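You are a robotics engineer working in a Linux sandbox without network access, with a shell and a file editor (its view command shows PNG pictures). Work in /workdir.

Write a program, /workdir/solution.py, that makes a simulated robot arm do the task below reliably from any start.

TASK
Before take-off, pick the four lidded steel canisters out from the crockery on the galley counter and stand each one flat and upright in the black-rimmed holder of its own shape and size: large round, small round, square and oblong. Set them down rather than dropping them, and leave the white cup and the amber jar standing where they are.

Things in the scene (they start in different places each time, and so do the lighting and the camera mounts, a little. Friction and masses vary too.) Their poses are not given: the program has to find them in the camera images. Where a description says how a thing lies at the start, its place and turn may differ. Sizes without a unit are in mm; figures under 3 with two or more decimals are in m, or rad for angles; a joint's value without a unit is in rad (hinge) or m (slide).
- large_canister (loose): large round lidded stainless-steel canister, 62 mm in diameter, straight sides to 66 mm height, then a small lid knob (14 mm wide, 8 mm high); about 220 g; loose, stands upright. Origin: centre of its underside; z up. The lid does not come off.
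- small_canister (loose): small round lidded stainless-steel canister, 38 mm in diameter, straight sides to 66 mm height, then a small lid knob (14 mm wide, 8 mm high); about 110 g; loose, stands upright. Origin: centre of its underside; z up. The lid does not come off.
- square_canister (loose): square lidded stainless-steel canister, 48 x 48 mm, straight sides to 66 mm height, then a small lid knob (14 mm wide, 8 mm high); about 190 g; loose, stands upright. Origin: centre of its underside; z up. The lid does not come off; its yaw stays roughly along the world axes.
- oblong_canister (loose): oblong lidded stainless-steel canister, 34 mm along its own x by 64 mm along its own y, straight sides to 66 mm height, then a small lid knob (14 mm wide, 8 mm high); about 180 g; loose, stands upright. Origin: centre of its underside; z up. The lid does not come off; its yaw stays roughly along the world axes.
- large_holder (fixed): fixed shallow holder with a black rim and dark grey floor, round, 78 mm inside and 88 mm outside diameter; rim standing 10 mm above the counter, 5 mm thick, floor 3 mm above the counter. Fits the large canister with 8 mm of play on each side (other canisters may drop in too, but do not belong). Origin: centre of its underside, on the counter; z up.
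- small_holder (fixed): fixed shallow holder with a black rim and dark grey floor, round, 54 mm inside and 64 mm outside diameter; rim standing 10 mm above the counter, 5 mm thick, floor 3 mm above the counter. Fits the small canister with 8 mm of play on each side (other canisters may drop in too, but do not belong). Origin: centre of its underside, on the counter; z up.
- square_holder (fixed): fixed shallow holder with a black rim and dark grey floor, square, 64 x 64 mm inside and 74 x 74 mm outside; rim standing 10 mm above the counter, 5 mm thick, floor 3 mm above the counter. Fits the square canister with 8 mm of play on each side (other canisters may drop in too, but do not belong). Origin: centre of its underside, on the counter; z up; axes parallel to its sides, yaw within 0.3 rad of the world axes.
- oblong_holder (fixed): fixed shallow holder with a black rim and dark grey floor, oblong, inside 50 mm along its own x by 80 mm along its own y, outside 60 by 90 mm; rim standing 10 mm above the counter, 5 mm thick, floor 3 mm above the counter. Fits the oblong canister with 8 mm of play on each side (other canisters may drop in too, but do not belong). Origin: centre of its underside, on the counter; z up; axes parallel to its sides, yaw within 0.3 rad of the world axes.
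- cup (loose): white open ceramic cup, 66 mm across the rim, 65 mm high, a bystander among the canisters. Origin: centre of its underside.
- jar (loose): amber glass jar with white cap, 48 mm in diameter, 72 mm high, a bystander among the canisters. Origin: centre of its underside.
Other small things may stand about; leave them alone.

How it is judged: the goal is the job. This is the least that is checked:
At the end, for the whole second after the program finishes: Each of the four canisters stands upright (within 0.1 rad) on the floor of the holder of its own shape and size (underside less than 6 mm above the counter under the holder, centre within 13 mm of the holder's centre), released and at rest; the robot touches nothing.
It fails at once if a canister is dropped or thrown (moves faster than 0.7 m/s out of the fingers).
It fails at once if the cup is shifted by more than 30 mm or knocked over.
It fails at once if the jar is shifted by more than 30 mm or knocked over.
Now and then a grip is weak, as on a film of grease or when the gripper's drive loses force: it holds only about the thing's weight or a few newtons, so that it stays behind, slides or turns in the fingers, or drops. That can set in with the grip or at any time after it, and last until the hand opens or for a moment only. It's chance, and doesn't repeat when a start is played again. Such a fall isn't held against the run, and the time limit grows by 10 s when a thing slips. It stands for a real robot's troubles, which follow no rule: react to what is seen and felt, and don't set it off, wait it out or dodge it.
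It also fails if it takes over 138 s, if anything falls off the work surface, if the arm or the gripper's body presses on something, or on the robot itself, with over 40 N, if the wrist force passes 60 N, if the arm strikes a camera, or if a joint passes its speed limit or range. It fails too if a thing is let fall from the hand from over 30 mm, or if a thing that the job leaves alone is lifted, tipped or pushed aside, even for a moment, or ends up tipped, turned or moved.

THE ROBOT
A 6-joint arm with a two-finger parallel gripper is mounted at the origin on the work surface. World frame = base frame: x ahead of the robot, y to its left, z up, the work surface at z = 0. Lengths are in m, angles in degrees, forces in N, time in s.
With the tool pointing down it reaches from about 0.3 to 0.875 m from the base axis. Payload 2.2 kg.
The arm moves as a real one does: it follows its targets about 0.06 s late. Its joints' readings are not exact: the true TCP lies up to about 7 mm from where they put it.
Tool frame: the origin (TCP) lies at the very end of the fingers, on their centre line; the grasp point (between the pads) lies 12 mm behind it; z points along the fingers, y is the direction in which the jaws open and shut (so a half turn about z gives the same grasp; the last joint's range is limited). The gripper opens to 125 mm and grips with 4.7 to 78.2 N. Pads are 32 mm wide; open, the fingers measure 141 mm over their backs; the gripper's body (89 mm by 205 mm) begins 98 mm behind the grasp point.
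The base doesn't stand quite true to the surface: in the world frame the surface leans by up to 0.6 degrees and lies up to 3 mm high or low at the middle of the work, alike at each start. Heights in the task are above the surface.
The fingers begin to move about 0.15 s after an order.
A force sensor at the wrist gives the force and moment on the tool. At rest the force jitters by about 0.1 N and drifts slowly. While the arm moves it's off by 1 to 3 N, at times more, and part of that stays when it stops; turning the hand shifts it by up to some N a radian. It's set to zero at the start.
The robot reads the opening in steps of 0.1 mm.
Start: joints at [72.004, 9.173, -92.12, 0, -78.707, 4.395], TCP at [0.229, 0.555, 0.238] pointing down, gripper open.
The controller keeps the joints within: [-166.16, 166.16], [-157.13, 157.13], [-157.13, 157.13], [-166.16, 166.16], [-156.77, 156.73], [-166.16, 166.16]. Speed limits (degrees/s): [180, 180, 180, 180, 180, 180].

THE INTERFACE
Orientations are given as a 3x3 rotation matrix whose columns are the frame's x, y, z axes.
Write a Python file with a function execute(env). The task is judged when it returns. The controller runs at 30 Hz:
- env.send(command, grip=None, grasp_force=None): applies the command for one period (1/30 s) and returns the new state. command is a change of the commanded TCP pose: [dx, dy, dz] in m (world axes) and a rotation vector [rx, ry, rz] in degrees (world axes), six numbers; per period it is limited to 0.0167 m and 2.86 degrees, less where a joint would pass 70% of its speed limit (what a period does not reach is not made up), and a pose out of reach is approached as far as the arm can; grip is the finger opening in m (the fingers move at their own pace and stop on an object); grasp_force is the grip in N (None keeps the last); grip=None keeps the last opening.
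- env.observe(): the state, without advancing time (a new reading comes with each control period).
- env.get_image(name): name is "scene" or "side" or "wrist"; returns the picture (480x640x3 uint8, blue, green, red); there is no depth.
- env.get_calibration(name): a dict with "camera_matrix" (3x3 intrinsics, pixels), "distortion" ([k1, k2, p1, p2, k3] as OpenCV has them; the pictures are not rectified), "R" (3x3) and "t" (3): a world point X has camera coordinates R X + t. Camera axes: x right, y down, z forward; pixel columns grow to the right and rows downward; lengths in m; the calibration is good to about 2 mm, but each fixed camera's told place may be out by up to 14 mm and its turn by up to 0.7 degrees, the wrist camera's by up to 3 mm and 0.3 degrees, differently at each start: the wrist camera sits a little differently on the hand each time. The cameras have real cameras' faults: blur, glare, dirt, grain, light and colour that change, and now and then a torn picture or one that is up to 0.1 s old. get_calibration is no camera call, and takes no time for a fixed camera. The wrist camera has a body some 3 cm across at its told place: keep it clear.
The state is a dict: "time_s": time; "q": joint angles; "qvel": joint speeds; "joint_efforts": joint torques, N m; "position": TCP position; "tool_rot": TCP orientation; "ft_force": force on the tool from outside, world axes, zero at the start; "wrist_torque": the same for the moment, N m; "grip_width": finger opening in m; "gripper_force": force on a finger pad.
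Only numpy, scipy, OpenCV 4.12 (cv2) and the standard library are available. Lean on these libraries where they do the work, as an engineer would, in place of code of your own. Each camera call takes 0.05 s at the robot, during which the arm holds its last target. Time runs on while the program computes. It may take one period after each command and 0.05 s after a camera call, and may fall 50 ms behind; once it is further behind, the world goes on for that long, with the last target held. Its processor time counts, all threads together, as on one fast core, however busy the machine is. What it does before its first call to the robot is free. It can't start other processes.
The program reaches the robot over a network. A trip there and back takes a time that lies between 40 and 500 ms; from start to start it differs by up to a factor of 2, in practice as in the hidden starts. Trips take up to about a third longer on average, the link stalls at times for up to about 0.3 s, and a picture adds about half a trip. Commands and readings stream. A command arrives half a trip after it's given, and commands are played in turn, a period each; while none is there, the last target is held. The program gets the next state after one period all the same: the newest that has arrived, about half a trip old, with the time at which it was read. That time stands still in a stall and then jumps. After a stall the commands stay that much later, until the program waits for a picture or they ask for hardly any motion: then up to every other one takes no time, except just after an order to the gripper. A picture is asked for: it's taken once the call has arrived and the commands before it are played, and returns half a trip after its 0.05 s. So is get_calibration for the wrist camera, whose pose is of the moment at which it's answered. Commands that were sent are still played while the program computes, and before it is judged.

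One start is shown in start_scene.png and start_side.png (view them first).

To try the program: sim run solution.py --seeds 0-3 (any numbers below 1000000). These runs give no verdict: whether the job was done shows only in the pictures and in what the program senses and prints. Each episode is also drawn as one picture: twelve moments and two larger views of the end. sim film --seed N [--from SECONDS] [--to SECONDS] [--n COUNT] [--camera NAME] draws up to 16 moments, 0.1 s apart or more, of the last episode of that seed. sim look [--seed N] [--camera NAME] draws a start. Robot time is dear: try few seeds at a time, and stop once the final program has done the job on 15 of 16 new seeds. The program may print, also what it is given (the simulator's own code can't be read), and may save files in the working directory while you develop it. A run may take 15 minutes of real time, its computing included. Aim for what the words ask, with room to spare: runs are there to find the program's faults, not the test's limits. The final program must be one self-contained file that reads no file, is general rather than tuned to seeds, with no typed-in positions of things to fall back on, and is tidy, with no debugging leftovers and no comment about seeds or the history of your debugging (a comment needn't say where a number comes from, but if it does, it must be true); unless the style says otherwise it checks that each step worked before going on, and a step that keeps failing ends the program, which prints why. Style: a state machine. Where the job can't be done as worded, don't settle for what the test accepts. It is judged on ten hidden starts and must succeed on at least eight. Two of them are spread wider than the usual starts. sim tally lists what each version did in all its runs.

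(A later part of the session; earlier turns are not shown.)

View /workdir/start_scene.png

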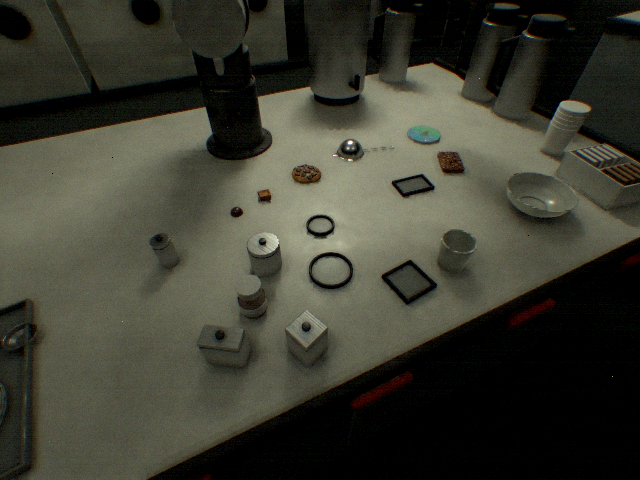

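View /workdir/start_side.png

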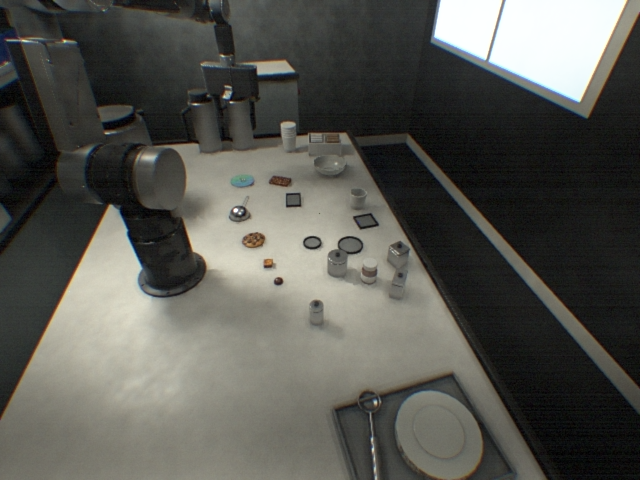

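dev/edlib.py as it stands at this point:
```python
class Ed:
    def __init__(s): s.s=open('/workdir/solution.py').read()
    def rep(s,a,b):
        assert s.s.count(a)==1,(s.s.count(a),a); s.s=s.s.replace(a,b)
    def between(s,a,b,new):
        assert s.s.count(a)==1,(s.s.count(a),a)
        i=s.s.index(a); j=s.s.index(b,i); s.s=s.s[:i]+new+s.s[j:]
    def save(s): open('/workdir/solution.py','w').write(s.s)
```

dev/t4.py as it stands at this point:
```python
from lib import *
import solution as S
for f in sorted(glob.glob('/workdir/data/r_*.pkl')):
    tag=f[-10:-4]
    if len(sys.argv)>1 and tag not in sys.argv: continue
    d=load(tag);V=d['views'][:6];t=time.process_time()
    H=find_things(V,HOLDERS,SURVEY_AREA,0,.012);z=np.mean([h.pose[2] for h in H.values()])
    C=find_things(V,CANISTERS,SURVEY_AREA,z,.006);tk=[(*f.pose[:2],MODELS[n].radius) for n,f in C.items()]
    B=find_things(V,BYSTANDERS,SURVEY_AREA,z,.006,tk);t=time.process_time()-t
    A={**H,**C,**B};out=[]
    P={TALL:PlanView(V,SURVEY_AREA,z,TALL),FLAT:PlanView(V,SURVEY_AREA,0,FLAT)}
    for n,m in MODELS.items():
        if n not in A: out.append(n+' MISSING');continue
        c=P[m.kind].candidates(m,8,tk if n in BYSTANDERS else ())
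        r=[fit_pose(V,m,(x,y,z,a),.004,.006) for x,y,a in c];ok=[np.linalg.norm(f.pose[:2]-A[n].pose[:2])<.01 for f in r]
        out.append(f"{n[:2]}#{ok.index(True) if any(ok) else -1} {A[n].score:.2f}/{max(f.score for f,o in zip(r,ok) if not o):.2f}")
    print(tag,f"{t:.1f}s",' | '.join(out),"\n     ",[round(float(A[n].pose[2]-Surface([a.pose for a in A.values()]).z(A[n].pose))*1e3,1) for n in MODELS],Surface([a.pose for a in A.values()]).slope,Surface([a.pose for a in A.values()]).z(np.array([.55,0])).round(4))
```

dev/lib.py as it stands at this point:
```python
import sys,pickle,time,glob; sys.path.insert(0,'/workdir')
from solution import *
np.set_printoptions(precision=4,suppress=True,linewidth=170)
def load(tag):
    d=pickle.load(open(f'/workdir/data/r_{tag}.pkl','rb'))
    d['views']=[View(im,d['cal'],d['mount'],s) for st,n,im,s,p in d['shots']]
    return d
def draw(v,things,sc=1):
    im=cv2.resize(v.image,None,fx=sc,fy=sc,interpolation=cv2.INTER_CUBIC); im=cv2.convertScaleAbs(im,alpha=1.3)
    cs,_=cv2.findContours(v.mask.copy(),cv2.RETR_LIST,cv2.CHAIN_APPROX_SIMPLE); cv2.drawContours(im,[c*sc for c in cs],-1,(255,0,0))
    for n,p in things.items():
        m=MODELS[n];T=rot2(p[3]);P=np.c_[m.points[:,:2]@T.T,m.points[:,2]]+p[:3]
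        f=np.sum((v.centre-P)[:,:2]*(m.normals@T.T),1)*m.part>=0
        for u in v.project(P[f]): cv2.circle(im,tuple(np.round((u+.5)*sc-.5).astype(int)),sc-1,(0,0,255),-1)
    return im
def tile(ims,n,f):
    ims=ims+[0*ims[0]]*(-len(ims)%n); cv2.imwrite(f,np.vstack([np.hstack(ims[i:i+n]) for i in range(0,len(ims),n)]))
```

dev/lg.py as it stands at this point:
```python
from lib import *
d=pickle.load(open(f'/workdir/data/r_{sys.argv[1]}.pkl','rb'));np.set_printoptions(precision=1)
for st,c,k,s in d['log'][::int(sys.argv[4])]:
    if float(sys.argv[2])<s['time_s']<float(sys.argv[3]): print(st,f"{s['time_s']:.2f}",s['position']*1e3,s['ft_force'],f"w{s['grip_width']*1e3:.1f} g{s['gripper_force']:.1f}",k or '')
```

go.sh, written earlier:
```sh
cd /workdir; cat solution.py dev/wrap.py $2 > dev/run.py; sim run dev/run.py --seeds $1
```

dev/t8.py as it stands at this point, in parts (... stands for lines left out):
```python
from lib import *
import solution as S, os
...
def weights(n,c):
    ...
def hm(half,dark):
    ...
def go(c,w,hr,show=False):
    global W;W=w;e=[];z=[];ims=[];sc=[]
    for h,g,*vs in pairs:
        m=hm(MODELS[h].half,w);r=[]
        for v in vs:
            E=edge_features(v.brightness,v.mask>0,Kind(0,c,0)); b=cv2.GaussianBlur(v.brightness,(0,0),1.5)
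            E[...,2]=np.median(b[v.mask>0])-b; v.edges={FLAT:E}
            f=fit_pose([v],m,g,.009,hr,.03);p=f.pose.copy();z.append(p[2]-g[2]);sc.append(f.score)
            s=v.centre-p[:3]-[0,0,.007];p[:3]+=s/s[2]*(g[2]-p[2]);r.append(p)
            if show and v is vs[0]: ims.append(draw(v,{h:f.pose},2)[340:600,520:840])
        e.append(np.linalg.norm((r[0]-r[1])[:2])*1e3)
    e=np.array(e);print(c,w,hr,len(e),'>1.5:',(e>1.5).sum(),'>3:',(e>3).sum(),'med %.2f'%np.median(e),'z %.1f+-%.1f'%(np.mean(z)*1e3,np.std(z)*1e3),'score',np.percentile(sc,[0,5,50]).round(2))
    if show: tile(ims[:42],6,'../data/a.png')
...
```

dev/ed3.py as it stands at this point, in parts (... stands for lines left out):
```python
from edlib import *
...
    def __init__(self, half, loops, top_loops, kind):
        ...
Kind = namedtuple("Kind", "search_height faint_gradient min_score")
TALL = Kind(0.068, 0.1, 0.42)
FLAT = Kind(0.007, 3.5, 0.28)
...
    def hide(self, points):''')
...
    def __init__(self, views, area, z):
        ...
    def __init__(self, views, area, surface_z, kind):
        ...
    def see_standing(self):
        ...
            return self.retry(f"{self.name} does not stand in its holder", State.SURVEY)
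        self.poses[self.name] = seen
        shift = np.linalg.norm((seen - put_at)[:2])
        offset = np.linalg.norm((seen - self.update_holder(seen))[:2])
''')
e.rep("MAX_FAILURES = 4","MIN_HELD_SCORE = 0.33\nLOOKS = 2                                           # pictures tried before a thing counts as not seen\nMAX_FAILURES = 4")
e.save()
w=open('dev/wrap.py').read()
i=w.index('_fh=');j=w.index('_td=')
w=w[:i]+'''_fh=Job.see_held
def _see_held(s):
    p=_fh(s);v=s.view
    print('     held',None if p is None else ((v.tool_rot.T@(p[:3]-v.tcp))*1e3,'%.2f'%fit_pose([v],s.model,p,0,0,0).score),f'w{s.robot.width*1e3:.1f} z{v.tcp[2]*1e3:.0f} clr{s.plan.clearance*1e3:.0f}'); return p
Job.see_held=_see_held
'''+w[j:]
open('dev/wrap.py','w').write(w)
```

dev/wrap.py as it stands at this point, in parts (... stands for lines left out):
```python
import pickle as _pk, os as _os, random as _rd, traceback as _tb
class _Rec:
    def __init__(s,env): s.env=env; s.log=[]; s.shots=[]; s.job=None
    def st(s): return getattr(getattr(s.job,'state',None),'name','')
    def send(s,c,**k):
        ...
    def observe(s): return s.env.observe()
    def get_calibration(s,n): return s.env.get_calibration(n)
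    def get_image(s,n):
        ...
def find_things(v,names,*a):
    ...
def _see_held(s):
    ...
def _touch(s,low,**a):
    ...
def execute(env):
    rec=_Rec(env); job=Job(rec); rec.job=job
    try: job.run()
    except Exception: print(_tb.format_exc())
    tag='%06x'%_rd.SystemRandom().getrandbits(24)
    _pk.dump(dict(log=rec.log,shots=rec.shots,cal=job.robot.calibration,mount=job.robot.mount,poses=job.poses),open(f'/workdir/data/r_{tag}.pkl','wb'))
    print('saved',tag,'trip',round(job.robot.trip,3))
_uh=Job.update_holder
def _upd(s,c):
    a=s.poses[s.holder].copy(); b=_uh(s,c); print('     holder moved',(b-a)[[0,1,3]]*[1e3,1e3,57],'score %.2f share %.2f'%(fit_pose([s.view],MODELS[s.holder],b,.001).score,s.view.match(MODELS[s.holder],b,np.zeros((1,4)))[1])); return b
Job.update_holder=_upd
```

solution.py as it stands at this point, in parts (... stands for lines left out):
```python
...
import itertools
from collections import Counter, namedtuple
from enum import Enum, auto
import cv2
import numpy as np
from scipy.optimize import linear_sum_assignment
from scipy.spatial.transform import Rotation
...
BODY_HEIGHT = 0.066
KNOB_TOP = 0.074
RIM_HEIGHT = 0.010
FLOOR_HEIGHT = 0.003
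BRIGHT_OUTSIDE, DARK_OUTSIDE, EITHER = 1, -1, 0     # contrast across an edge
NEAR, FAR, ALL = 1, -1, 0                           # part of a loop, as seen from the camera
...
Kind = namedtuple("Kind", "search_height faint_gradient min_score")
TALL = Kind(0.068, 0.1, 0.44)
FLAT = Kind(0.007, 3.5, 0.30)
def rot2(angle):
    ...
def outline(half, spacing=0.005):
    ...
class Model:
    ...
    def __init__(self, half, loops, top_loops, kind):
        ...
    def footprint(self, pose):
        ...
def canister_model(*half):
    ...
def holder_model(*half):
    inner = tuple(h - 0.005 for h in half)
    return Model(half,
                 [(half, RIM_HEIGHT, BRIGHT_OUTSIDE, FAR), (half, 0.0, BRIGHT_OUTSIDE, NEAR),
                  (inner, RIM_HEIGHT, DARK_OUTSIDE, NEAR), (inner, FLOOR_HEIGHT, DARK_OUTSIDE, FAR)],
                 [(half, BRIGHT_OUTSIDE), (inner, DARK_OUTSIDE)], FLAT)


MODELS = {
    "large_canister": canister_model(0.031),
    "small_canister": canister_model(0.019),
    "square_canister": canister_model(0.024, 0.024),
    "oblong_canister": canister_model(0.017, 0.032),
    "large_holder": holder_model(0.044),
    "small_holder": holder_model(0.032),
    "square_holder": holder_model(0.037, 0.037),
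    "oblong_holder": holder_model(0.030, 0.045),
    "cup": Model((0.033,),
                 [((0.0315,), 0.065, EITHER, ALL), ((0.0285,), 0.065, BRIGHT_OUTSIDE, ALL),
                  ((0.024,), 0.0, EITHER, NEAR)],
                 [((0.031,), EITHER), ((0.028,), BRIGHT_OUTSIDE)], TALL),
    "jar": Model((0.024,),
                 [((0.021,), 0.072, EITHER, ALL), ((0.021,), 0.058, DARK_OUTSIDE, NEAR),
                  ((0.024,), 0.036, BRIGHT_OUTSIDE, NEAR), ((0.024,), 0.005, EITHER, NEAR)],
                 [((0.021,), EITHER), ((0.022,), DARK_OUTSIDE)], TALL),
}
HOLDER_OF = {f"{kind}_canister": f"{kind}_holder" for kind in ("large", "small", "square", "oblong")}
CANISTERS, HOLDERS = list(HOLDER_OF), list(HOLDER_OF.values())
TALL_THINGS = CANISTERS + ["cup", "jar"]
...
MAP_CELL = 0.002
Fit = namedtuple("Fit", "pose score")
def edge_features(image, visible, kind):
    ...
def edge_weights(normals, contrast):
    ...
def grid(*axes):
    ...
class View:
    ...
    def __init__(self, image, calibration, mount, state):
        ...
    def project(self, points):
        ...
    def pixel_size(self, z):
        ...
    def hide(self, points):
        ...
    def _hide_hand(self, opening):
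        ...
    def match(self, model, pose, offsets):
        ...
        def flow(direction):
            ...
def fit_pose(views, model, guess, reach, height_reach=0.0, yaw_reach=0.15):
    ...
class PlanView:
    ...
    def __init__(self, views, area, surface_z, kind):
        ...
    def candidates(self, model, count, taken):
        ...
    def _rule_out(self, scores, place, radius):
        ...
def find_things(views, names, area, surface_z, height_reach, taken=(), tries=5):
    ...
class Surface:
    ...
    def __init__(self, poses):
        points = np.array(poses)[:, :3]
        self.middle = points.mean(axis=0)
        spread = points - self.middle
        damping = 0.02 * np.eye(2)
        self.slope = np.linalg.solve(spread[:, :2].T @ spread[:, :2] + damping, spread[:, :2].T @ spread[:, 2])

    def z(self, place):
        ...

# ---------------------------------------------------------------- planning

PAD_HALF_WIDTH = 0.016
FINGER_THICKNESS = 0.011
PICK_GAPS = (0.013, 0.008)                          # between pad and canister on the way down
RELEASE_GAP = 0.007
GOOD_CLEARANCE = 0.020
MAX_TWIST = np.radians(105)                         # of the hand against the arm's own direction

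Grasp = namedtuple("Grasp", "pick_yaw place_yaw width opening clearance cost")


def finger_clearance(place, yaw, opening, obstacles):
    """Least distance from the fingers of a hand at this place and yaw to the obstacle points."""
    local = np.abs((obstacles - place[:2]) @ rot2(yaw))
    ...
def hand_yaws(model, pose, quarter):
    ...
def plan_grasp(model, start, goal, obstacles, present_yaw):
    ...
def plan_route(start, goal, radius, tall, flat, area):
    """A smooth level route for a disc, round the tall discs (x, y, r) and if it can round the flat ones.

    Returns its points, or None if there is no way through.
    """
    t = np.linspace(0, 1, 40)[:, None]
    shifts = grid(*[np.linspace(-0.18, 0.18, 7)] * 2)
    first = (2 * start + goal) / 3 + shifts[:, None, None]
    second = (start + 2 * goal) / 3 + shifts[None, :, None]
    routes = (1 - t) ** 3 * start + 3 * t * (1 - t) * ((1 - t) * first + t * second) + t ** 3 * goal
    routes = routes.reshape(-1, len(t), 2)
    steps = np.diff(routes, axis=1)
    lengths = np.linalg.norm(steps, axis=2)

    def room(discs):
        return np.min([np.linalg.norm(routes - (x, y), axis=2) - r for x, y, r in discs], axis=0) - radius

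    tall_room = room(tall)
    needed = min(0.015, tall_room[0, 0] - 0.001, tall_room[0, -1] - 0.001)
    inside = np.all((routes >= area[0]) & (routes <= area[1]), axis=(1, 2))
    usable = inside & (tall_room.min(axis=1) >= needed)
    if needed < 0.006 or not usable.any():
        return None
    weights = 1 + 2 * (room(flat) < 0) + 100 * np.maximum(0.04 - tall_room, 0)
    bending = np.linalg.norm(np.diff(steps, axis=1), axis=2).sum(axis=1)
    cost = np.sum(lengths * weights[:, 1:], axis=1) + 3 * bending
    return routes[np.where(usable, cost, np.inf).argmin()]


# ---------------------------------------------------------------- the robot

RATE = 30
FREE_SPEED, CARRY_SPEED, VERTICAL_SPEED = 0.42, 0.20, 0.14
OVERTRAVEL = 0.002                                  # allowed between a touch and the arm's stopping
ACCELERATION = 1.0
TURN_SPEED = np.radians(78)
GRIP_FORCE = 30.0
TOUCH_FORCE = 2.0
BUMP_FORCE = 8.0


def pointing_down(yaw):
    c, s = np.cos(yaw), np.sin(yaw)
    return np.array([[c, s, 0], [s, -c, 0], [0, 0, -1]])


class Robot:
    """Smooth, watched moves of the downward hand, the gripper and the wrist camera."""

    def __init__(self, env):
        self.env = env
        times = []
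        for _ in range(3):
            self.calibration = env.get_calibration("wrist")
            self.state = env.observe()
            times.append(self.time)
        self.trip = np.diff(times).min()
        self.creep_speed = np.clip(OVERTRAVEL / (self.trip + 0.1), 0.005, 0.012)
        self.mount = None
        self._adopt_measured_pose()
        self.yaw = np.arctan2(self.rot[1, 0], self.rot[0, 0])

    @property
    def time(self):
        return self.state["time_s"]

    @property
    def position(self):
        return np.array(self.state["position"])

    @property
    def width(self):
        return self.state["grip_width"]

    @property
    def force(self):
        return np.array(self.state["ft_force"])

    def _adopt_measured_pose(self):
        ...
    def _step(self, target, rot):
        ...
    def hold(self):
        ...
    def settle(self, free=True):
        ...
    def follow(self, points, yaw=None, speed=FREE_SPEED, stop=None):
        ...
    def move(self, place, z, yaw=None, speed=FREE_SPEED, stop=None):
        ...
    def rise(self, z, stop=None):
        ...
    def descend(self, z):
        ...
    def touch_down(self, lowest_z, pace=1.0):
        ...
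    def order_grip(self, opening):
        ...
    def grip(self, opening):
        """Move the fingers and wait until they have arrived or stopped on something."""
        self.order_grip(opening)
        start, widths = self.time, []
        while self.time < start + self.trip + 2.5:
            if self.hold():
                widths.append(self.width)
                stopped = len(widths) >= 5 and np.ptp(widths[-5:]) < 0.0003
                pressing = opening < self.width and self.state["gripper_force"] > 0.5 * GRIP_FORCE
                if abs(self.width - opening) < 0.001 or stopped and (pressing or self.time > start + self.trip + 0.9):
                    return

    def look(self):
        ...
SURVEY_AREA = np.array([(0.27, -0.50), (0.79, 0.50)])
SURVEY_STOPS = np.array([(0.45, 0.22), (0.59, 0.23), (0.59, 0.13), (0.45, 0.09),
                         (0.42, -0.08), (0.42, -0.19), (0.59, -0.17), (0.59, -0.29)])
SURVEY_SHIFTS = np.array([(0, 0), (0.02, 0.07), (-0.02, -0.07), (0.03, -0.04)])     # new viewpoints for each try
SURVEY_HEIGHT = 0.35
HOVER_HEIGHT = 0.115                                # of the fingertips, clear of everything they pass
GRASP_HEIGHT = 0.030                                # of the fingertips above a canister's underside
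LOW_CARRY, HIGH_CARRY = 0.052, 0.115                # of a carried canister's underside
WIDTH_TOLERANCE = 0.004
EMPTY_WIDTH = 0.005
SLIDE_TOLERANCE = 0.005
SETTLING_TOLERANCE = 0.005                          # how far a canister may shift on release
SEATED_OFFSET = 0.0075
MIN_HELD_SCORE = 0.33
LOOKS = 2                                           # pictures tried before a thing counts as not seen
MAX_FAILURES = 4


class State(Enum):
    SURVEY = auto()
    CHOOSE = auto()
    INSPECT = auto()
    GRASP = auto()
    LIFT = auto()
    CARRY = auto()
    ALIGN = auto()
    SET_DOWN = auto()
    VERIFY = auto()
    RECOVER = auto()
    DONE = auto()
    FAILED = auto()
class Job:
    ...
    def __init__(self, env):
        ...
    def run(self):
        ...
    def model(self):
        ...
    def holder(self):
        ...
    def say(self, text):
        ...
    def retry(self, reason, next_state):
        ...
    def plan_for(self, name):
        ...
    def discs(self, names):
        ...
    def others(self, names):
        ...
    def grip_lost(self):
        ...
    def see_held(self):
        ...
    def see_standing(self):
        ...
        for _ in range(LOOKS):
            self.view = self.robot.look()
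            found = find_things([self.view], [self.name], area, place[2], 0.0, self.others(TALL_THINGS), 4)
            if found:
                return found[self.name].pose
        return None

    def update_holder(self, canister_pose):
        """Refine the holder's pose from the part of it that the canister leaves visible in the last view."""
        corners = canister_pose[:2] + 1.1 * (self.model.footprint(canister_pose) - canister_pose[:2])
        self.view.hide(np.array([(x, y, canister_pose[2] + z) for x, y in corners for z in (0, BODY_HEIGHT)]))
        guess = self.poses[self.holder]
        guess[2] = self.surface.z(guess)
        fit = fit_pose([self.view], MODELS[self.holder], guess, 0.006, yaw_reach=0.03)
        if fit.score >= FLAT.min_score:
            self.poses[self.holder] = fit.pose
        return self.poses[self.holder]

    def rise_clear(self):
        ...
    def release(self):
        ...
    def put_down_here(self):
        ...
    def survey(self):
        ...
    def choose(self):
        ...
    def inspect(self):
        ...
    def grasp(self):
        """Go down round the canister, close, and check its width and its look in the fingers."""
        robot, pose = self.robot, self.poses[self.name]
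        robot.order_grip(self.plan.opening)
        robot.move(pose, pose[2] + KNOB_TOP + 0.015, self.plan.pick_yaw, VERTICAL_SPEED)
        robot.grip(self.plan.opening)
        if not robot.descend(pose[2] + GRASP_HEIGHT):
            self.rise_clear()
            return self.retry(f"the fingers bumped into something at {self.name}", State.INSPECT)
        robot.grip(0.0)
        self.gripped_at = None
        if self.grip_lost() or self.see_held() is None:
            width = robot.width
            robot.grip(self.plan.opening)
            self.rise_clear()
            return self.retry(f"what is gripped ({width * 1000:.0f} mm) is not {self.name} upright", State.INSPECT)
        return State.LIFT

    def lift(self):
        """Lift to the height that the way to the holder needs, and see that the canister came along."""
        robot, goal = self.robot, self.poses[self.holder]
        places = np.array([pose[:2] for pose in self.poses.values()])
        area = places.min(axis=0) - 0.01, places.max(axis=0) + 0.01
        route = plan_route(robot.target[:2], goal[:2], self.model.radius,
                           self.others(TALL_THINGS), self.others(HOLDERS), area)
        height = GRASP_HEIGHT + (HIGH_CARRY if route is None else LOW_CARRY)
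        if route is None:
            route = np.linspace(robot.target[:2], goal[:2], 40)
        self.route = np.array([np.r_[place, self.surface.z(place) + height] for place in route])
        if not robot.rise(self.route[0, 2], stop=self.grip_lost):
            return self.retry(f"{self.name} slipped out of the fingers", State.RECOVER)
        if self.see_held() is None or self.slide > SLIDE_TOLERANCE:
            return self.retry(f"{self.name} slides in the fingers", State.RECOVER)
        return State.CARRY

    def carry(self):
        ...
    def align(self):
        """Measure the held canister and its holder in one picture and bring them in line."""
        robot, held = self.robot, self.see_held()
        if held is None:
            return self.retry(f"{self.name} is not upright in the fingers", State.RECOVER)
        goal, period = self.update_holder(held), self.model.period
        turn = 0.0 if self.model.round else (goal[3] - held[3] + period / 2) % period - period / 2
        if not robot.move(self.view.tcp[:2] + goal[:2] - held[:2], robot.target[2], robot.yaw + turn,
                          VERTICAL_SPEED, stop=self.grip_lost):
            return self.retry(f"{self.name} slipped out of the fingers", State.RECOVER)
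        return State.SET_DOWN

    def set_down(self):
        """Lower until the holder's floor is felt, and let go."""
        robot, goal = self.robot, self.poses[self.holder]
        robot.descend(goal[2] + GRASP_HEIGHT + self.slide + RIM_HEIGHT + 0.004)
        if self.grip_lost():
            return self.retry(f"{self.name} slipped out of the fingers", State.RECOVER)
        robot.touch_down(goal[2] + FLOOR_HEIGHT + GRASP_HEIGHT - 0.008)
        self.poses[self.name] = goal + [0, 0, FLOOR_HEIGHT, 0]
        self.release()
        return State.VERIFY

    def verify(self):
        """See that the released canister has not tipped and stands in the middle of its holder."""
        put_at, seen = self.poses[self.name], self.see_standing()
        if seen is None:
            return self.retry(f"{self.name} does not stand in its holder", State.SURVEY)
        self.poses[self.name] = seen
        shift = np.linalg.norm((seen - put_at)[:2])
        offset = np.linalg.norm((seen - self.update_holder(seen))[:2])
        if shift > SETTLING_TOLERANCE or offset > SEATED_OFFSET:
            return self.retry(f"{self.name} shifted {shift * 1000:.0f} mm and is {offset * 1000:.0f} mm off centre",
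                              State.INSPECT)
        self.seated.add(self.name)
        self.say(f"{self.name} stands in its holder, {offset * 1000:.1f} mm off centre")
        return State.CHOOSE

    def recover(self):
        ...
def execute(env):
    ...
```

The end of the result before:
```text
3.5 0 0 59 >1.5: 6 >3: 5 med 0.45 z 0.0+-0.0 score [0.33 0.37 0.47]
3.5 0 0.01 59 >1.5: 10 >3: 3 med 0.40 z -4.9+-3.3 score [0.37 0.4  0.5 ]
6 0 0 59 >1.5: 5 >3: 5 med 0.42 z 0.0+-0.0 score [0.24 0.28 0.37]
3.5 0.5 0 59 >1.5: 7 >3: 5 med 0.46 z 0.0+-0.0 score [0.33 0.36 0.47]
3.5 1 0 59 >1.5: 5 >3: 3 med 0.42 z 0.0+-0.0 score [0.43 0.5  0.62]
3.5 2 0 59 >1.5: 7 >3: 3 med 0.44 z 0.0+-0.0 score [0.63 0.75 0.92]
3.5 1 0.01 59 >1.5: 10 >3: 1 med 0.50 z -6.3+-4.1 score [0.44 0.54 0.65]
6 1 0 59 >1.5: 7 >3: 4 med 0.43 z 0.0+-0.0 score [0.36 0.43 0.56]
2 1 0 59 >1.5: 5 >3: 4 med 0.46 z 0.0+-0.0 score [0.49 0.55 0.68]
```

```bash
cd /workdir/dev; cat > t9.py <<'E'
import t8
from t8 import *
def go2(c,w,dz,either=False,show=False,k=1):
    t8.W=w;e=[];ims=[];sc=[]
    for h,g,*vs in pairs:
        half=MODELS[h].half;inner=tuple(x-.005 for x in half);mid=tuple(x-.0025 for x in half)
        m=Model(half,[(half,.01,1,-1),(half,0,1,1),(inner,.01,-1,1),(inner,.003,-1,-1)]+([(mid,.01,2,0)] if w else [])+([(half,.01,1,-1)] if either else []),[],FLAT);r=[];im=[]
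        for v in vs:
            E=edge_features(v.brightness,v.mask>0,Kind(0,c,0)); b=cv2.GaussianBlur(v.brightness,(0,0),1.5)
            E[...,2]=np.median(b[v.mask>0])-b; v.edges={FLAT:E}
            f=fit_pose([v],m,g+[0,0,dz,0],.009,0,.03);r.append(f.pose);sc.append(f.score);im.append(draw(v,{h:f.pose},2)[300:620,500:860])
        e.append(np.linalg.norm((r[0]-r[1])[:2])*1e3)
        if e[-1]>1.5: ims+=im
    e=np.array(e);print(c,w,dz,either,len(e),'>1.5:',(e>1.5).sum(),'>3:',(e>3).sum(),'med %.2f'%np.median(e),'score',np.percentile(sc,[0,5,50]).round(2))
    if show and ims: tile(ims,4,'../data/a.png')
for a in [(3.5,0,-.005),(3.5,1,-.005),(3.5,2,-.005),(6,1,-.005),(3.5,0,-.005,True),(3.5,1,-.005,True),(6,1,-.005,True),(12,1,-.005,True),(12,.5,-.005)]: go2(*a)
go2(3.5,1,-.005,False,True)
E
python3 t9.py
```

View /workdir/data/a.png

```text
3.5 0 -0.005 False 59 >1.5: 7 >3: 5 med 0.44 score [0.35 0.39 0.5 ]
3.5 1 -0.005 False 59 >1.5: 6 >3: 4 med 0.40 score [0.45 0.52 0.64]
3.5 2 -0.005 False 59 >1.5: 8 >3: 4 med 0.41 score [0.64 0.78 0.95]
6 1 -0.005 False 59 >1.5: 7 >3: 4 med 0.38 score [0.37 0.46 0.57]
3.5 0 -0.005 True 59 >1.5: 3 >3: 3 med 0.40 score [0.39 0.44 0.54]
3.5 1 -0.005 True 59 >1.5: 5 >3: 3 med 0.48 score [0.46 0.54 0.65]
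6 1 -0.005 True 59 >1.5: 5 >3: 2 med 0.39 score [0.38 0.47 0.57]
12 1 -0.005 True 59 >1.5: 5 >3: 2 med 0.39 score [0.29 0.36 0.46]
12 0.5 -0.005 False 59 >1.5: 5 >3: 2 med 0.42 score [0.2  0.25 0.31]
3.5 1 -0.005 False 59 >1.5: 6 >3: 4 med 0.40 score [0.45 0.52 0.64]
```

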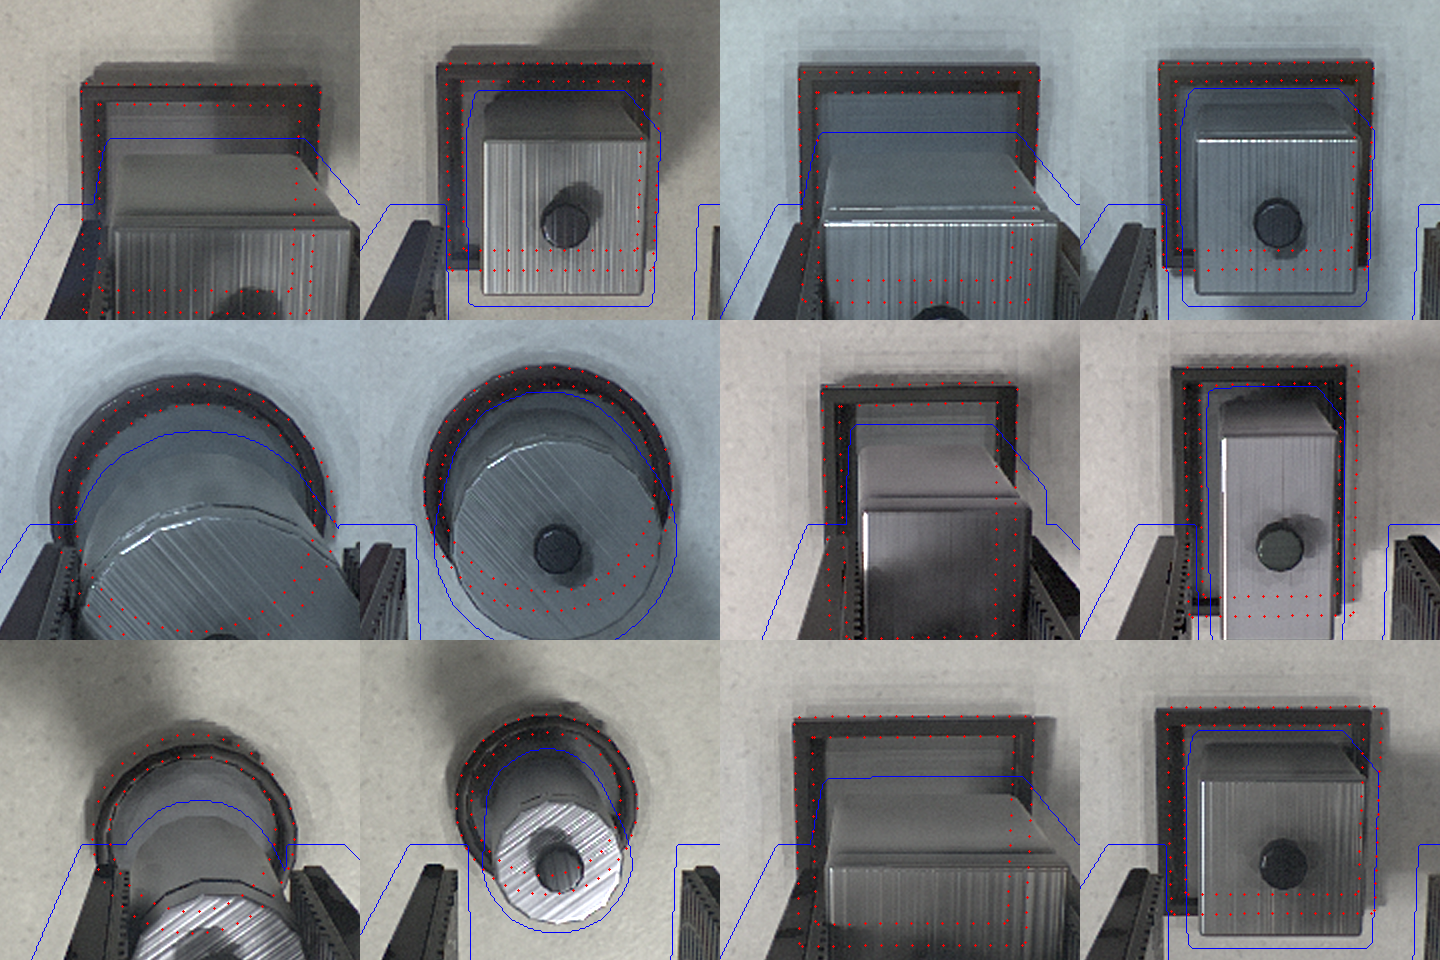

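```bash
cd /workdir; cat > dev/ed5.py <<'E'
from edlib import *
e=Ed()
e.between("    inner = tuple(h - 0.005","MODELS = {",'''    outer, inner = (tuple(h - inset for h in half) for inset in (0.0006, 0.0055))
    crisp_edge = (outer, RIM_HEIGHT, BRIGHT_OUTSIDE, FAR)       # the most dependable one: counts double
    return Model(half,
                 [crisp_edge, crisp_edge, (outer, 0.0, BRIGHT_OUTSIDE, NEAR),
                  (inner, RIM_HEIGHT, DARK_OUTSIDE, NEAR), (inner, FLOOR_HEIGHT, DARK_OUTSIDE, FAR)],
                 [(outer, BRIGHT_OUTSIDE), (inner, DARK_OUTSIDE)], FLAT)


''')
e.rep("damping = 0.02 * np.eye(2)","damping = 0.3 * np.eye(2)")
e.rep("guess, 0.006, yaw_reach=0.03)","guess, reach, yaw_reach=0.03)")
e.rep("def update_holder(self, canister_pose):","def update_holder(self, canister_pose, reach):")
e.rep("self.update_holder(held)","self.update_holder(held, 0.009)")
e.rep("self.update_holder(seen)","self.update_holder(seen, 0.005)")
e.rep("np.radians(78)","np.radians(72)")
e.between('    """A smooth level route','    t = np.linspace(0, 1, 40)','''    """A smooth level route for a disc that keeps away from the tall and the flat discs (x, y, radius).

    Returns its points, and whether it passes all tall discs with enough room to be taken low.
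    """
''')
e.between("    tall_room = room(tall)","\n\n# -------",'''    tall_room = room(tall)
    reach = np.linalg.norm(routes, axis=2)
    usable = np.all((routes >= area[0]) & (routes <= area[1]), axis=(1, 2))
    usable &= reach.min(axis=1) >= min(MIN_REACH, reach[0, 0], reach[0, -1])
    needed = np.clip(min(tall_room[0, 0], tall_room[0, -1]) - 0.002, 0.008, 0.015)
    low = usable & (tall_room.min(axis=1) >= needed)
    weights = 1 + 2 * (room(flat) < 0) + 100 * np.maximum(0.04 - tall_room, 0)
    bending = np.linalg.norm(np.diff(steps, axis=1), axis=2).sum(axis=1)
    cost = np.sum(lengths * weights[:, 1:], axis=1) + 3 * bending
    return routes[np.lexsort((cost, ~usable, ~low))[0]], low.any()
''')
e.rep("GOOD_CLEARANCE = 0.020\n","GOOD_CLEARANCE = 0.020\nMIN_REACH = 0.33\n")
e.between("        area = places.min(axis=0)","        self.route = np.array",'''        area = places.min(axis=0) - 0.02, places.max(axis=0) + 0.02
        route, low = plan_route(robot.target[:2], goal[:2], self.model.radius,
                                self.others(TALL_THINGS), self.others(HOLDERS), area)
        height = GRASP_HEIGHT + (LOW_CARRY if low else HIGH_CARRY)
''')
e.rep('''    @property
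    def force(self):''','''    @property
    def gripping(self):
        return self.state["gripper_force"] > 0.5 * GRIP_FORCE

    @property
    def force(self):''')
e.rep('''                pressing = opening < self.width and self.state["gripper_force"] > 0.5 * GRIP_FORCE
                if abs(self.width - opening) < 0.001 or stopped and (pressing or self.time > start + self.trip + 0.9):
''','''                blocked = (opening < self.width and self.gripping) or self.time > start + self.trip + 0.9
                if abs(self.width - opening) < 0.001 or (stopped and blocked):
''')
e.between("        if self.grip_lost() or self.see_held() is None:","    def lift",'''        if self.grip_lost():
            fault = f"the gripped thing is {robot.width * 1000:.0f} mm wide, unlike {self.name}"
        elif self.see_held() is None:
            fault = f"{self.name} is not seen upright in the fingers"
        elif not robot.gripping:
            fault = f"the grip on {self.name} is weak"
        else:
            return State.LIFT
        robot.grip(self.plan.opening)
        self.rise_clear()
        return self.retry(fault, State.INSPECT)

''')
e.rep('''or self.slide > SLIDE_TOLERANCE:
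            return self.retry(f"{self.name} slides in the fingers"''','''or self.slide > SLIDE_TOLERANCE or not robot.gripping:
            return self.retry(f"{self.name} is not held firmly"''')
e.between("    def set_down","        self.poses[self.name] = goal +",'''    def set_down(self):
        """Lower until the holder's floor is felt, and let go."""
        robot, goal = self.robot, self.poses[self.holder]
        floor_z = goal[2] + FLOOR_HEIGHT + GRASP_HEIGHT         # of the fingertips, had nothing slid
        robot.descend(floor_z + self.slide + RIM_HEIGHT + 0.001)
        touched_z = None if self.grip_lost() else robot.touch_down(floor_z - 0.008)
        if self.grip_lost():
            return self.retry(f"{self.name} slipped out of the fingers", State.RECOVER)
        if touched_z is None:       # a weak grip yields to the floor without a noticeable force
            self.say(f"{self.name} was lowered to the floor without a touch being felt")
        elif touched_z - self.slide > floor_z + EARLY_TOUCH and not self.failures[self.name, self.state]:
            self.see_held()
            if touched_z - self.slide > floor_z + EARLY_TOUCH:
                robot.rise(goal[2] + GRASP_HEIGHT + LOW_CARRY)
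                return self.retry(f"{self.name} may have met the rim", State.ALIGN)
''')
e.rep("SEATED_OFFSET = 0.0075\n","SEATED_OFFSET = 0.0075\nEARLY_TOUCH = 0.0055                                # a touch this far above the floor may be the rim\n")
e.save()
w=open('dev/wrap.py').read()
w=w.replace("def _upd(s,c):","def _upd(s,c,r):").replace("_uh(s,c)","_uh(s,c,r)")
open('dev/wrap.py','w').write(w)
E
PYTHONPATH=dev python3 dev/ed5.py
sed -i 's/V=d\[.views.\]\[:6\]/V=d["views"][:8]/' dev/t4.py; python3 dev/t4.py 005ab1 82c179 d5b936 d64b29 ed7081 f5affc
cat > dev/drop.py <<'E'

# fault injection: let go in mid-carry, to exercise the search for a lost canister
_follow=Robot.follow; _n=[0]
def _f(s,points,yaw=None,speed=FREE_SPEED,stop=None):
    if speed==CARRY_SPEED:
        _n[0]+=1
        if _n[0] in (1,4):
            mid=np.array(points[len(points)//2]); k=[0]; send=s.env.send; w=s.width
            def snd(c,**kw):
                if k[0]==0 and np.linalg.norm(s.target-mid)<.012: k[0]=1; kw=dict(grip=w+.002); print('   INJECT at',s.target*1e3)
                elif k[0]:
                    k[0]+=1
                    if k[0]==6: kw=dict(grip=0.0)
                return send(c,**kw)
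            s.env.send=snd
            try: return _follow(s,points,yaw,speed,stop)
            finally: s.env.send=send
    return _follow(s,points,yaw,speed,stop)
Robot.follow=_f
E
sh dev/go.sh 15-16 dev/drop.py | sed 's/array//'
```

```text
seed 15: ran (74.28 s, 6.35 s of it while the program computed)
  peaks (forces smoothed over 0.04 s; joint_speed as a share of its limit): {'wrist_N': 4.58, 'joint_speed': 0.35}
  printed:
         find {'lader': '593 57 -2.8 0.00 s0.67', 'smder': '430 -95 -1.9 0.00 s0.71', 'sqder': '565 -59 -2.6 1.38 s0.62', 'obder': '636 -299 -13.1 -0.08 s0.51'}
         find {'later': '481 85 1.0 0.00 s0.71', 'smter': '386 -297 -4.9 0.00 s0.75', 'sqter': '480 316 0.1 0.49 s0.67', 'obter': '710 -9 -2.6 0.12 s0.64', 'cucup': '638 -152 -3.9 0.00 s0.70'}
         find {'jajar': '629 258 -5.2 0.00 s0.74'}
         find {'smter': '385 -297 -4.7 0.00 s0.58'}
         held (([ 1.4, -3.3, 30. ]), '0.64') w37.4 z26 clr116
         held (([ 1.4, -3.3, 30.2]), '0.64') w37.4 z78 clr116
       INJECT at [ 406.2 -199.3   77.8]
    [  22.6 s] CARRY failed: small_canister slipped out of the fingers
         find {}
         find {}
    [  24.4 s] INSPECT failed: small_canister does not stand where it should
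         find {'later': '481 85 0.3 0.00 s0.71', 'sqter': '480 316 0.7 0.50 s0.68', 'obter': '710 -9 -2.4 0.12 s0.63', 'cucup': '638 -152 -4.0 0.00 s0.71'}
    [  36.0 s] SURVEY failed: cannot find small_canister
         find {'later': '481 85 0.5 0.00 s0.71', 'sqter': '480 316 0.3 0.49 s0.68', 'obter': '710 -9 -3.2 0.12 s0.61', 'cucup': '637 -152 -3.9 0.00 s0.72'}
    [  48.0 s] SURVEY failed: cannot find small_canister
         find {'later': '481 85 0.9 0.00 s0.71', 'sqter': '480 315 2.5 0.51 s0.70', 'obter': '710 -9 -3.1 0.10 s0.64', 'cucup': '637 -152 -2.5 0.00 s0.72'}
    [  60.1 s] SURVEY failed: cannot find small_canister
         find {'later': '481 85 0.7 0.00 s0.72', 'sqter': '480 315 1.1 0.50 s0.66', 'obter': '710 -9 -2.9 0.12 s0.62', 'cucup': '637 -152 -2.9 0.00 s0.70'}
    [  71.8 s] SURVEY failed: cannot find small_canister
    [  71.8 s] giving up: SURVEY failed 4 times
    saved 85d1a0 trip 0.067
seed 16: ran (82.45 s, 6.74 s of it while the program computed)
  peaks (forces smoothed over 0.04 s; joint_speed as a share of its limit): {'wrist_N': 4.6, 'joint_speed': 0.35}
  printed:
         find {'lader': '649 165 -2.8 0.00 s0.68', 'smder': '462 -71 -3.1 0.00 s0.71', 'sqder': '538 -336 -3.0 0.29 s0.62', 'obder': '353 228 0.9 0.08 s0.69'}
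         find {'later': '388 -267 -6.3 0.00 s0.70', 'smter': '529 109 -1.6 0.00 s0.70', 'sqter': '556 -25 -2.0 0.27 s0.62', 'obter': '423 291 -3.7 0.15 s0.60', 'cucup': '653 288 -3.7 0.00 s0.75'}
         find {'jajar': '620 -142 -3.9 0.00 s0.73'}
         find {'later': '388 -266 -3.5 0.00 s0.65'}
         held (([ 1.2, -0.8, 30. ]), '0.56') w61.6 z27 clr41
         held (([ 1.2, -0.8, 30.2]), '0.51') w61.6 z142 clr41
       INJECT at [406.   84.5 142.3]
    [  26.9 s] CARRY failed: large_canister slipped out of the fingers
         find {}
         find {}
    [  28.8 s] INSPECT failed: large_canister does not stand where it should
         find {'smter': '529 109 -1.6 0.00 s0.69', 'sqter': '556 -25 -1.7 0.28 s0.62', 'obter': '423 291 -3.3 0.17 s0.60', 'cucup': '653 288 -3.2 0.00 s0.74'}
    [  41.1 s] SURVEY failed: cannot find large_canister
         find {'smter': '530 108 -1.5 0.00 s0.69', 'sqter': '556 -25 -2.2 0.23 s0.60', 'obter': '424 291 -1.2 0.15 s0.61', 'cucup': '654 287 -2.6 0.00 s0.76'}
    [  53.9 s] SURVEY failed: cannot find large_canister
         find {'smter': '529 108 -1.3 0.00 s0.70', 'sqter': '555 -25 -1.4 0.27 s0.63', 'obter': '424 290 -0.1 0.20 s0.60', 'cucup': '653 287 -0.7 0.00 s0.75'}
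    [  67.1 s] SURVEY failed: cannot find large_canister
         find {'smter': '529 108 -1.8 0.00 s0.67', 'sqter': '556 -25 -1.8 0.26 s0.62', 'obter': '424 290 -0.8 0.20 s0.60', 'cucup': '653 288 -2.2 0.00 s0.75'}
    [  79.9 s] SURVEY failed: cannot find large_canister
    [  79.9 s] giving up: SURVEY failed 4 times
    saved a0d837 trip 0.117
seed 15 drawn, picture: /workdir/pics/film_27_15.png
seed 16 drawn, picture: /workdir/pics/film_27_16.png
2 run
Traceback (most recent call last):
  File "/workdir/dev/t4.py", line 9, in <module>
    B=find_things(V,BYSTANDERS,SURVEY_AREA,z,.006,tk);t=time.process_time()-t
                    ^^^^^^^^^^
NameError: name 'BYSTANDERS' is not defined
```

```bash
cd /workdir; sim film --seed 15 --from 21.0 --to 23 --n 16 --camera scene; sim film --seed 16 --from 25.3 --to 27.3 --n 16 --camera side; cd dev; python3 -c "
from lib import *
ims=[]
for t,ks in(('85d1a0',(11,15,16)),('a0d837',(11,15,16))):
    d=load(t); ims+=[d['views'][k].image for k in ks]
tile(ims,3,'../data/a.png')"
```

View /workdir/data/a.png

```text
picture: /workdir/pics/part_0_15.png
picture: /workdir/pics/part_1_16.png
```

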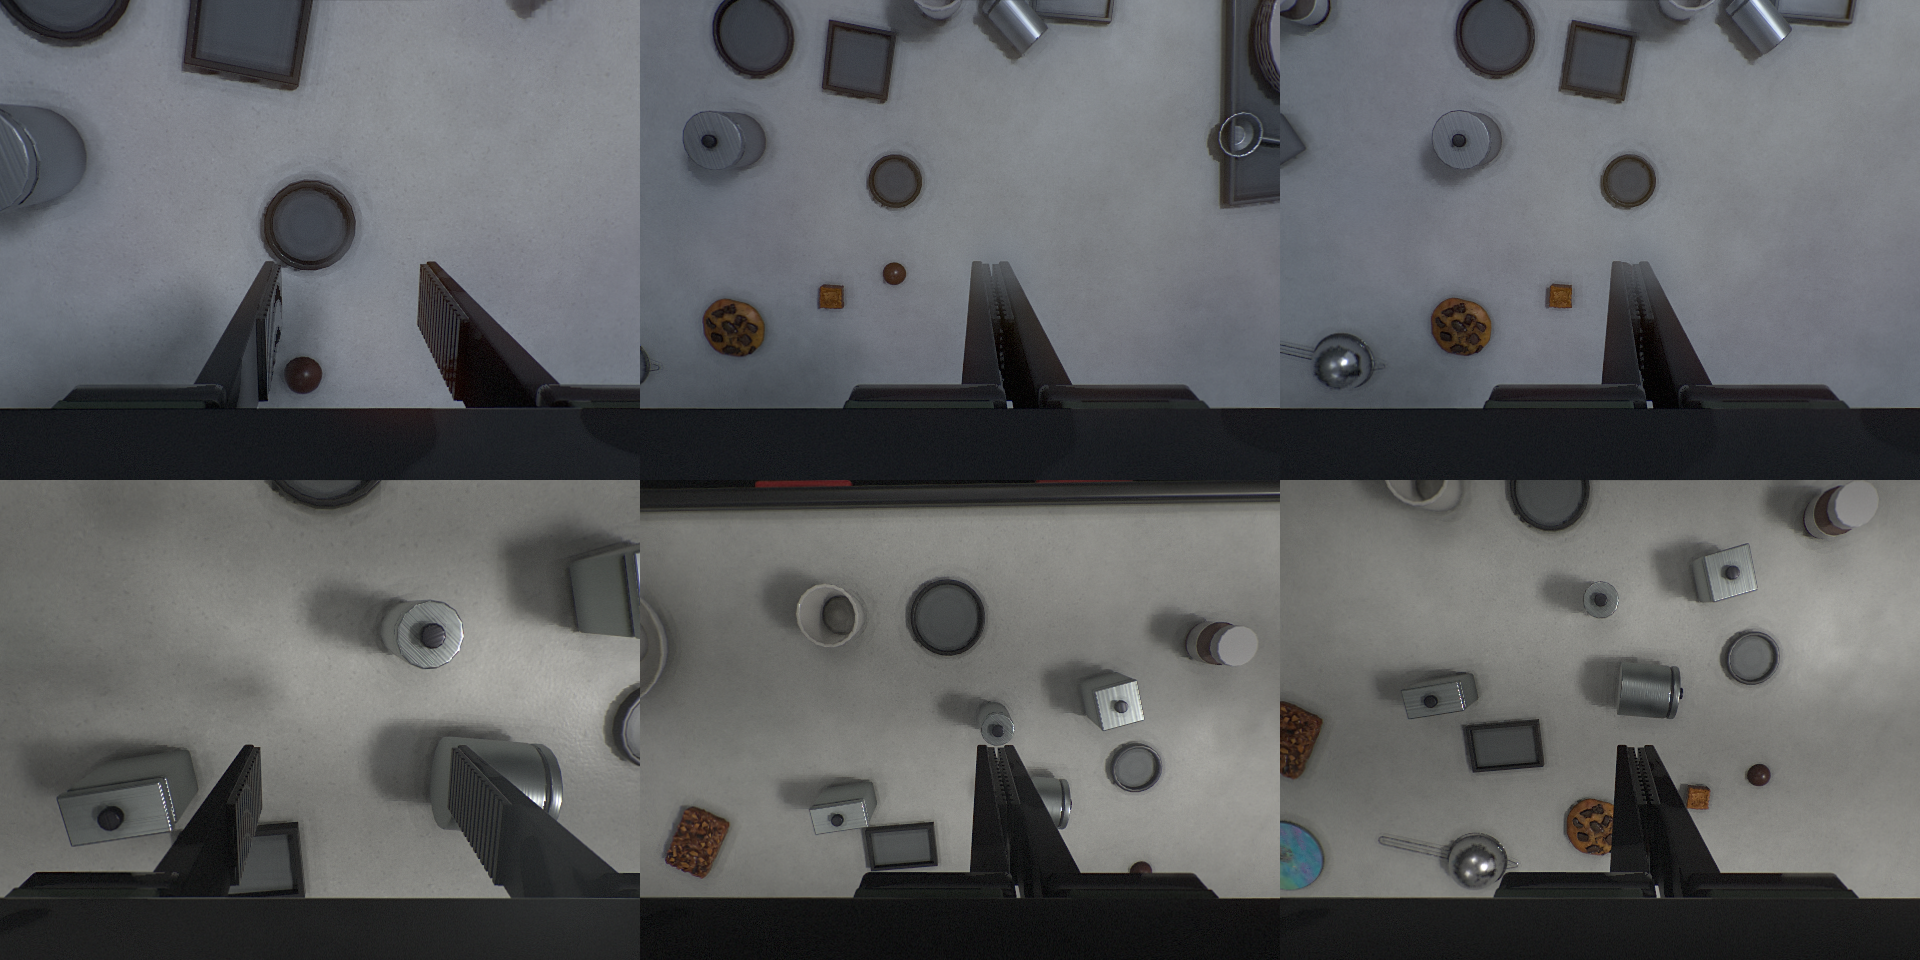

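View /workdir/pics/part_0_15.png

```bash
cd /workdir/dev; python3 lg.py 85d1a0 21.1 22.6 2; python3 lg.py a0d837 25.4 26.9 2
```

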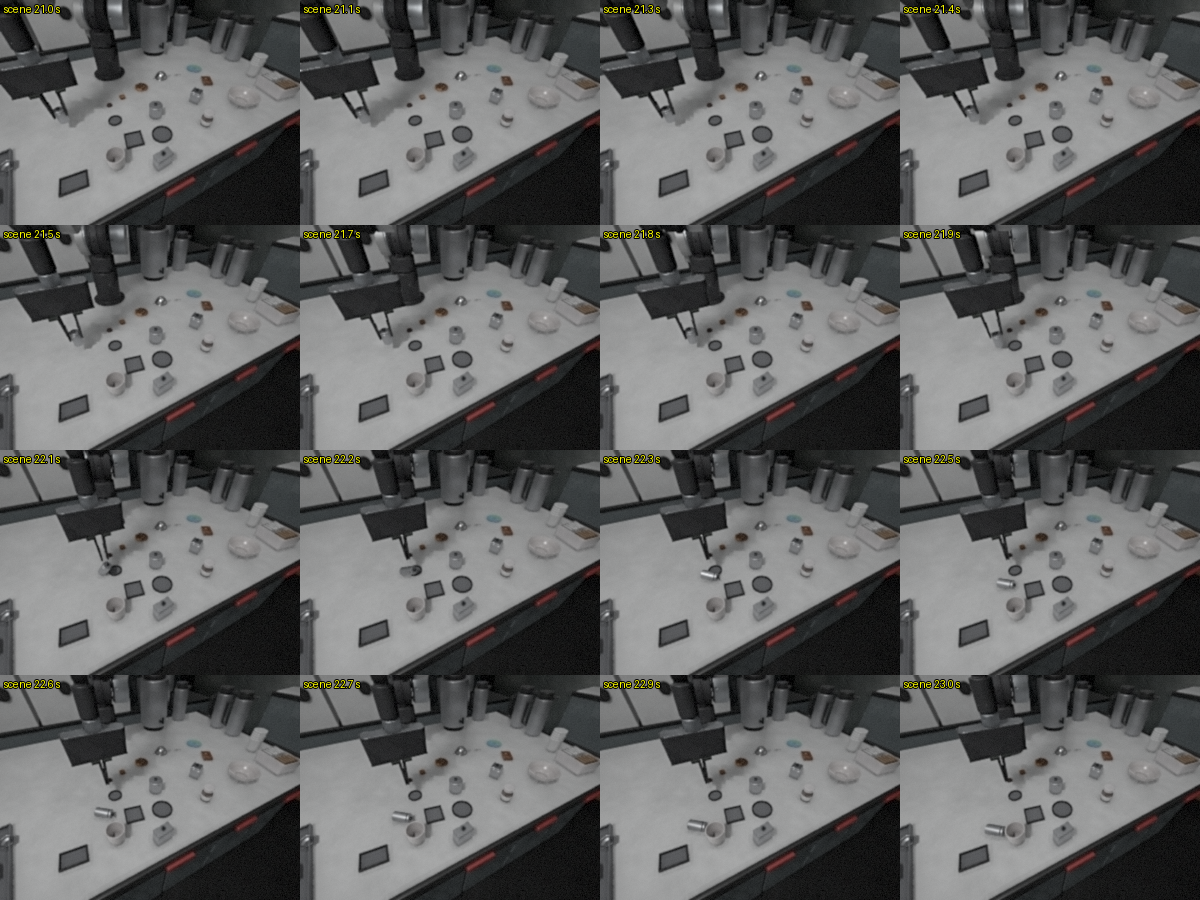

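```text
CARRY 21.12 [ 385.1 -288.2   76.8] [-0.2 -1.4 -2.3] w37.4 g30.0 
CARRY 21.18 [ 386.4 -282.7   76.9] [-0.2 -1.6 -1.5] w37.4 g30.0 
CARRY 21.26 [ 388.2 -275.1   77.1] [-0.1 -1.2 -1.3] w37.4 g30.0 
CARRY 21.32 [ 390.1 -266.8   77.2] [-0.4 -1.3 -1.3] w37.4 g30.0 
CARRY 21.38 [ 392.2 -258.7   77.2] [-0.1 -0.7 -1.9] w37.4 g30.0 
CARRY 21.45 [ 394.6 -248.5   77.3] [ 0.2 -0.5 -2. ] w37.4 g30.0 
CARRY 21.52 [ 397.3 -237.4   77.4] [ 0.2 -0.5 -1.6] w37.4 g30.0 
CARRY 21.58 [ 400.2 -225.5   77.5] [ 0.3 -0.9 -1.6] w37.4 g30.0 
CARRY 21.65 [ 403.2 -213.1   77.7] [ 0.6 -0.5 -1.8] w37.4 g30.0 
CARRY 21.72 [ 406.3 -200.4   77.8] [ 0.1 -1.5 -1.9] w37.4 g30.0 
CARRY 21.78 [ 409.4 -187.6   77.9] [ 0.3 -0.3 -2.2] w37.4 g30.0 {'grip': 0.0}
CARRY 21.85 [ 412.5 -175.    78.1] [ 0.2 -0.2 -0.8] w38.5 g0.0 
CARRY 21.92 [ 415.7 -162.8   78.5] [ 0.5  0.  -0.4] w39.2 g0.0 
CARRY 21.98 [ 418.5 -151.    78.6] [ 0.5 -0.3  0.1] w39.4 g0.0 
CARRY 22.05 [ 420.9 -140.    78.6] [ 0.4 -0.4 -0.2] w30.1 g0.0 
CARRY 22.12 [ 423.2 -130.    78.7] [ 0.5 -0.7 -0.2] w13.9 g0.0 
CARRY 22.18 [ 425.2 -121.2   78.7] [ 0.6  1.2 -0.9] w3.4 g0.0 
CARRY 22.25 [ 425.6 -118.9   78.8] [ 0.6  0.3 -0.1] w0.8 g0.0 
CARRY 22.32 [ 424.9 -119.5   78.5] [ 0.4 -0.2 -0.4] w0.4 g0.0 
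CARRY 22.38 [ 424.8 -120.1   78.7] [ 0.4 -0.9  0.3] w0.4 g0.0 
CARRY 22.45 [ 424.6 -120.5   78.5] [ 0.5 -0.3 -0.1] w0.4 g0.0 
CARRY 22.52 [ 424.1 -120.8   78.1] [ 0.4 -0.6 -0.2] w0.4 g0.0 {'grip': 0.0, 'grasp_force': 30.0}
RECOVER 22.58 [ 424.1 -120.9   78.1] [ 0.5 -0.4  0. ] w0.4 g0.0 {'grip': 0.0, 'grasp_force': 30.0}
CARRY 25.43 [379.5 -19.9 142.9] [-0.7 -0.3 -3.7] w61.6 g30.0 
CARRY 25.49 [379.8  -7.1 142.5] [-1.  -0.4 -3.3] w61.6 g30.0 
CARRY 25.56 [380.2   5.6 141.9] [-1.1 -0.8 -4.3] w61.6 g30.0 
CARRY 25.62 [382.1  18.5 141.9] [-1.4 -0.7 -2.1] w61.6 g30.0 
CARRY 25.69 [385.   31.5 142.1] [-1.  -0.1 -3. ] w61.6 g30.0 
CARRY 25.76 [388.2  44.3 142.1] [-0.6  0.3 -2.4] w61.6 g30.0 
CARRY 25.82 [392.   56.9 142.1] [-1.1  0.4 -3.3] w61.6 g30.0 {'grip': 0.063568}
CARRY 25.89 [396.5  69.4 142.1] [-0.6  0.1 -3. ] w61.6 g30.0 
CARRY 25.96 [401.8  81.4 142. ] [-1.2  0.6 -3.3] w61.6 g30.0 
CARRY 26.02 [407.9  93.  142. ] [-0.9  0.  -3.3] w61.6 g30.0 
CARRY 26.09 [414.8 104.  142. ] [-1.2  0.1 -1.4] w62.4 g0.0 
CARRY 26.16 [423.3 114.4 142.6] [-0.4  0.8  0.2] w63.2 g0.0 
CARRY 26.23 [432.1 123.8 142.6] [-0.6 -0.3 -0.2] w63.5 g0.0 
CARRY 26.29 [441.2 132.2 142.5] [-0.6 -0.4 -0.4] w56.0 g0.0 
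CARRY 26.36 [451.1 139.7 142.3] [-0.2  0.6 -1. ] w40.2 g0.0 
CARRY 26.43 [461.4 146.  142.2] [-1.1  0.7 -0.6] w22.5 g0.0 
CARRY 26.49 [471.5 150.8 141.8] [ 5.6  3.3 -0.3] w6.7 g0.0 
CARRY 26.56 [470.7 150.3 141.5] [-1.8 -0.8 -0.8] w1.7 g0.0 
CARRY 26.62 [471.1 150.7 142.2] [ 0.3  0.8 -0.8] w0.4 g0.0 
CARRY 26.69 [471.6 150.8 143.3] [ 0.1  0.2 -0. ] w0.4 g0.0 
CARRY 26.76 [471.4 150.7 143.5] [-0.6 -0.1 -0.3] w0.4 g0.0 
CARRY 26.82 [471.5 150.6 143.4] [-0.1  0.4 -0.5] w0.4 g0.0 {'grip': 0.0, 'grasp_force': 30.0}
RECOVER 26.89 [471.6 150.4 143.5] [-0.2  0.1 -0.1] w0.4 g0.0 {'grip': 0.0, 'grasp_force': 30.0}
```

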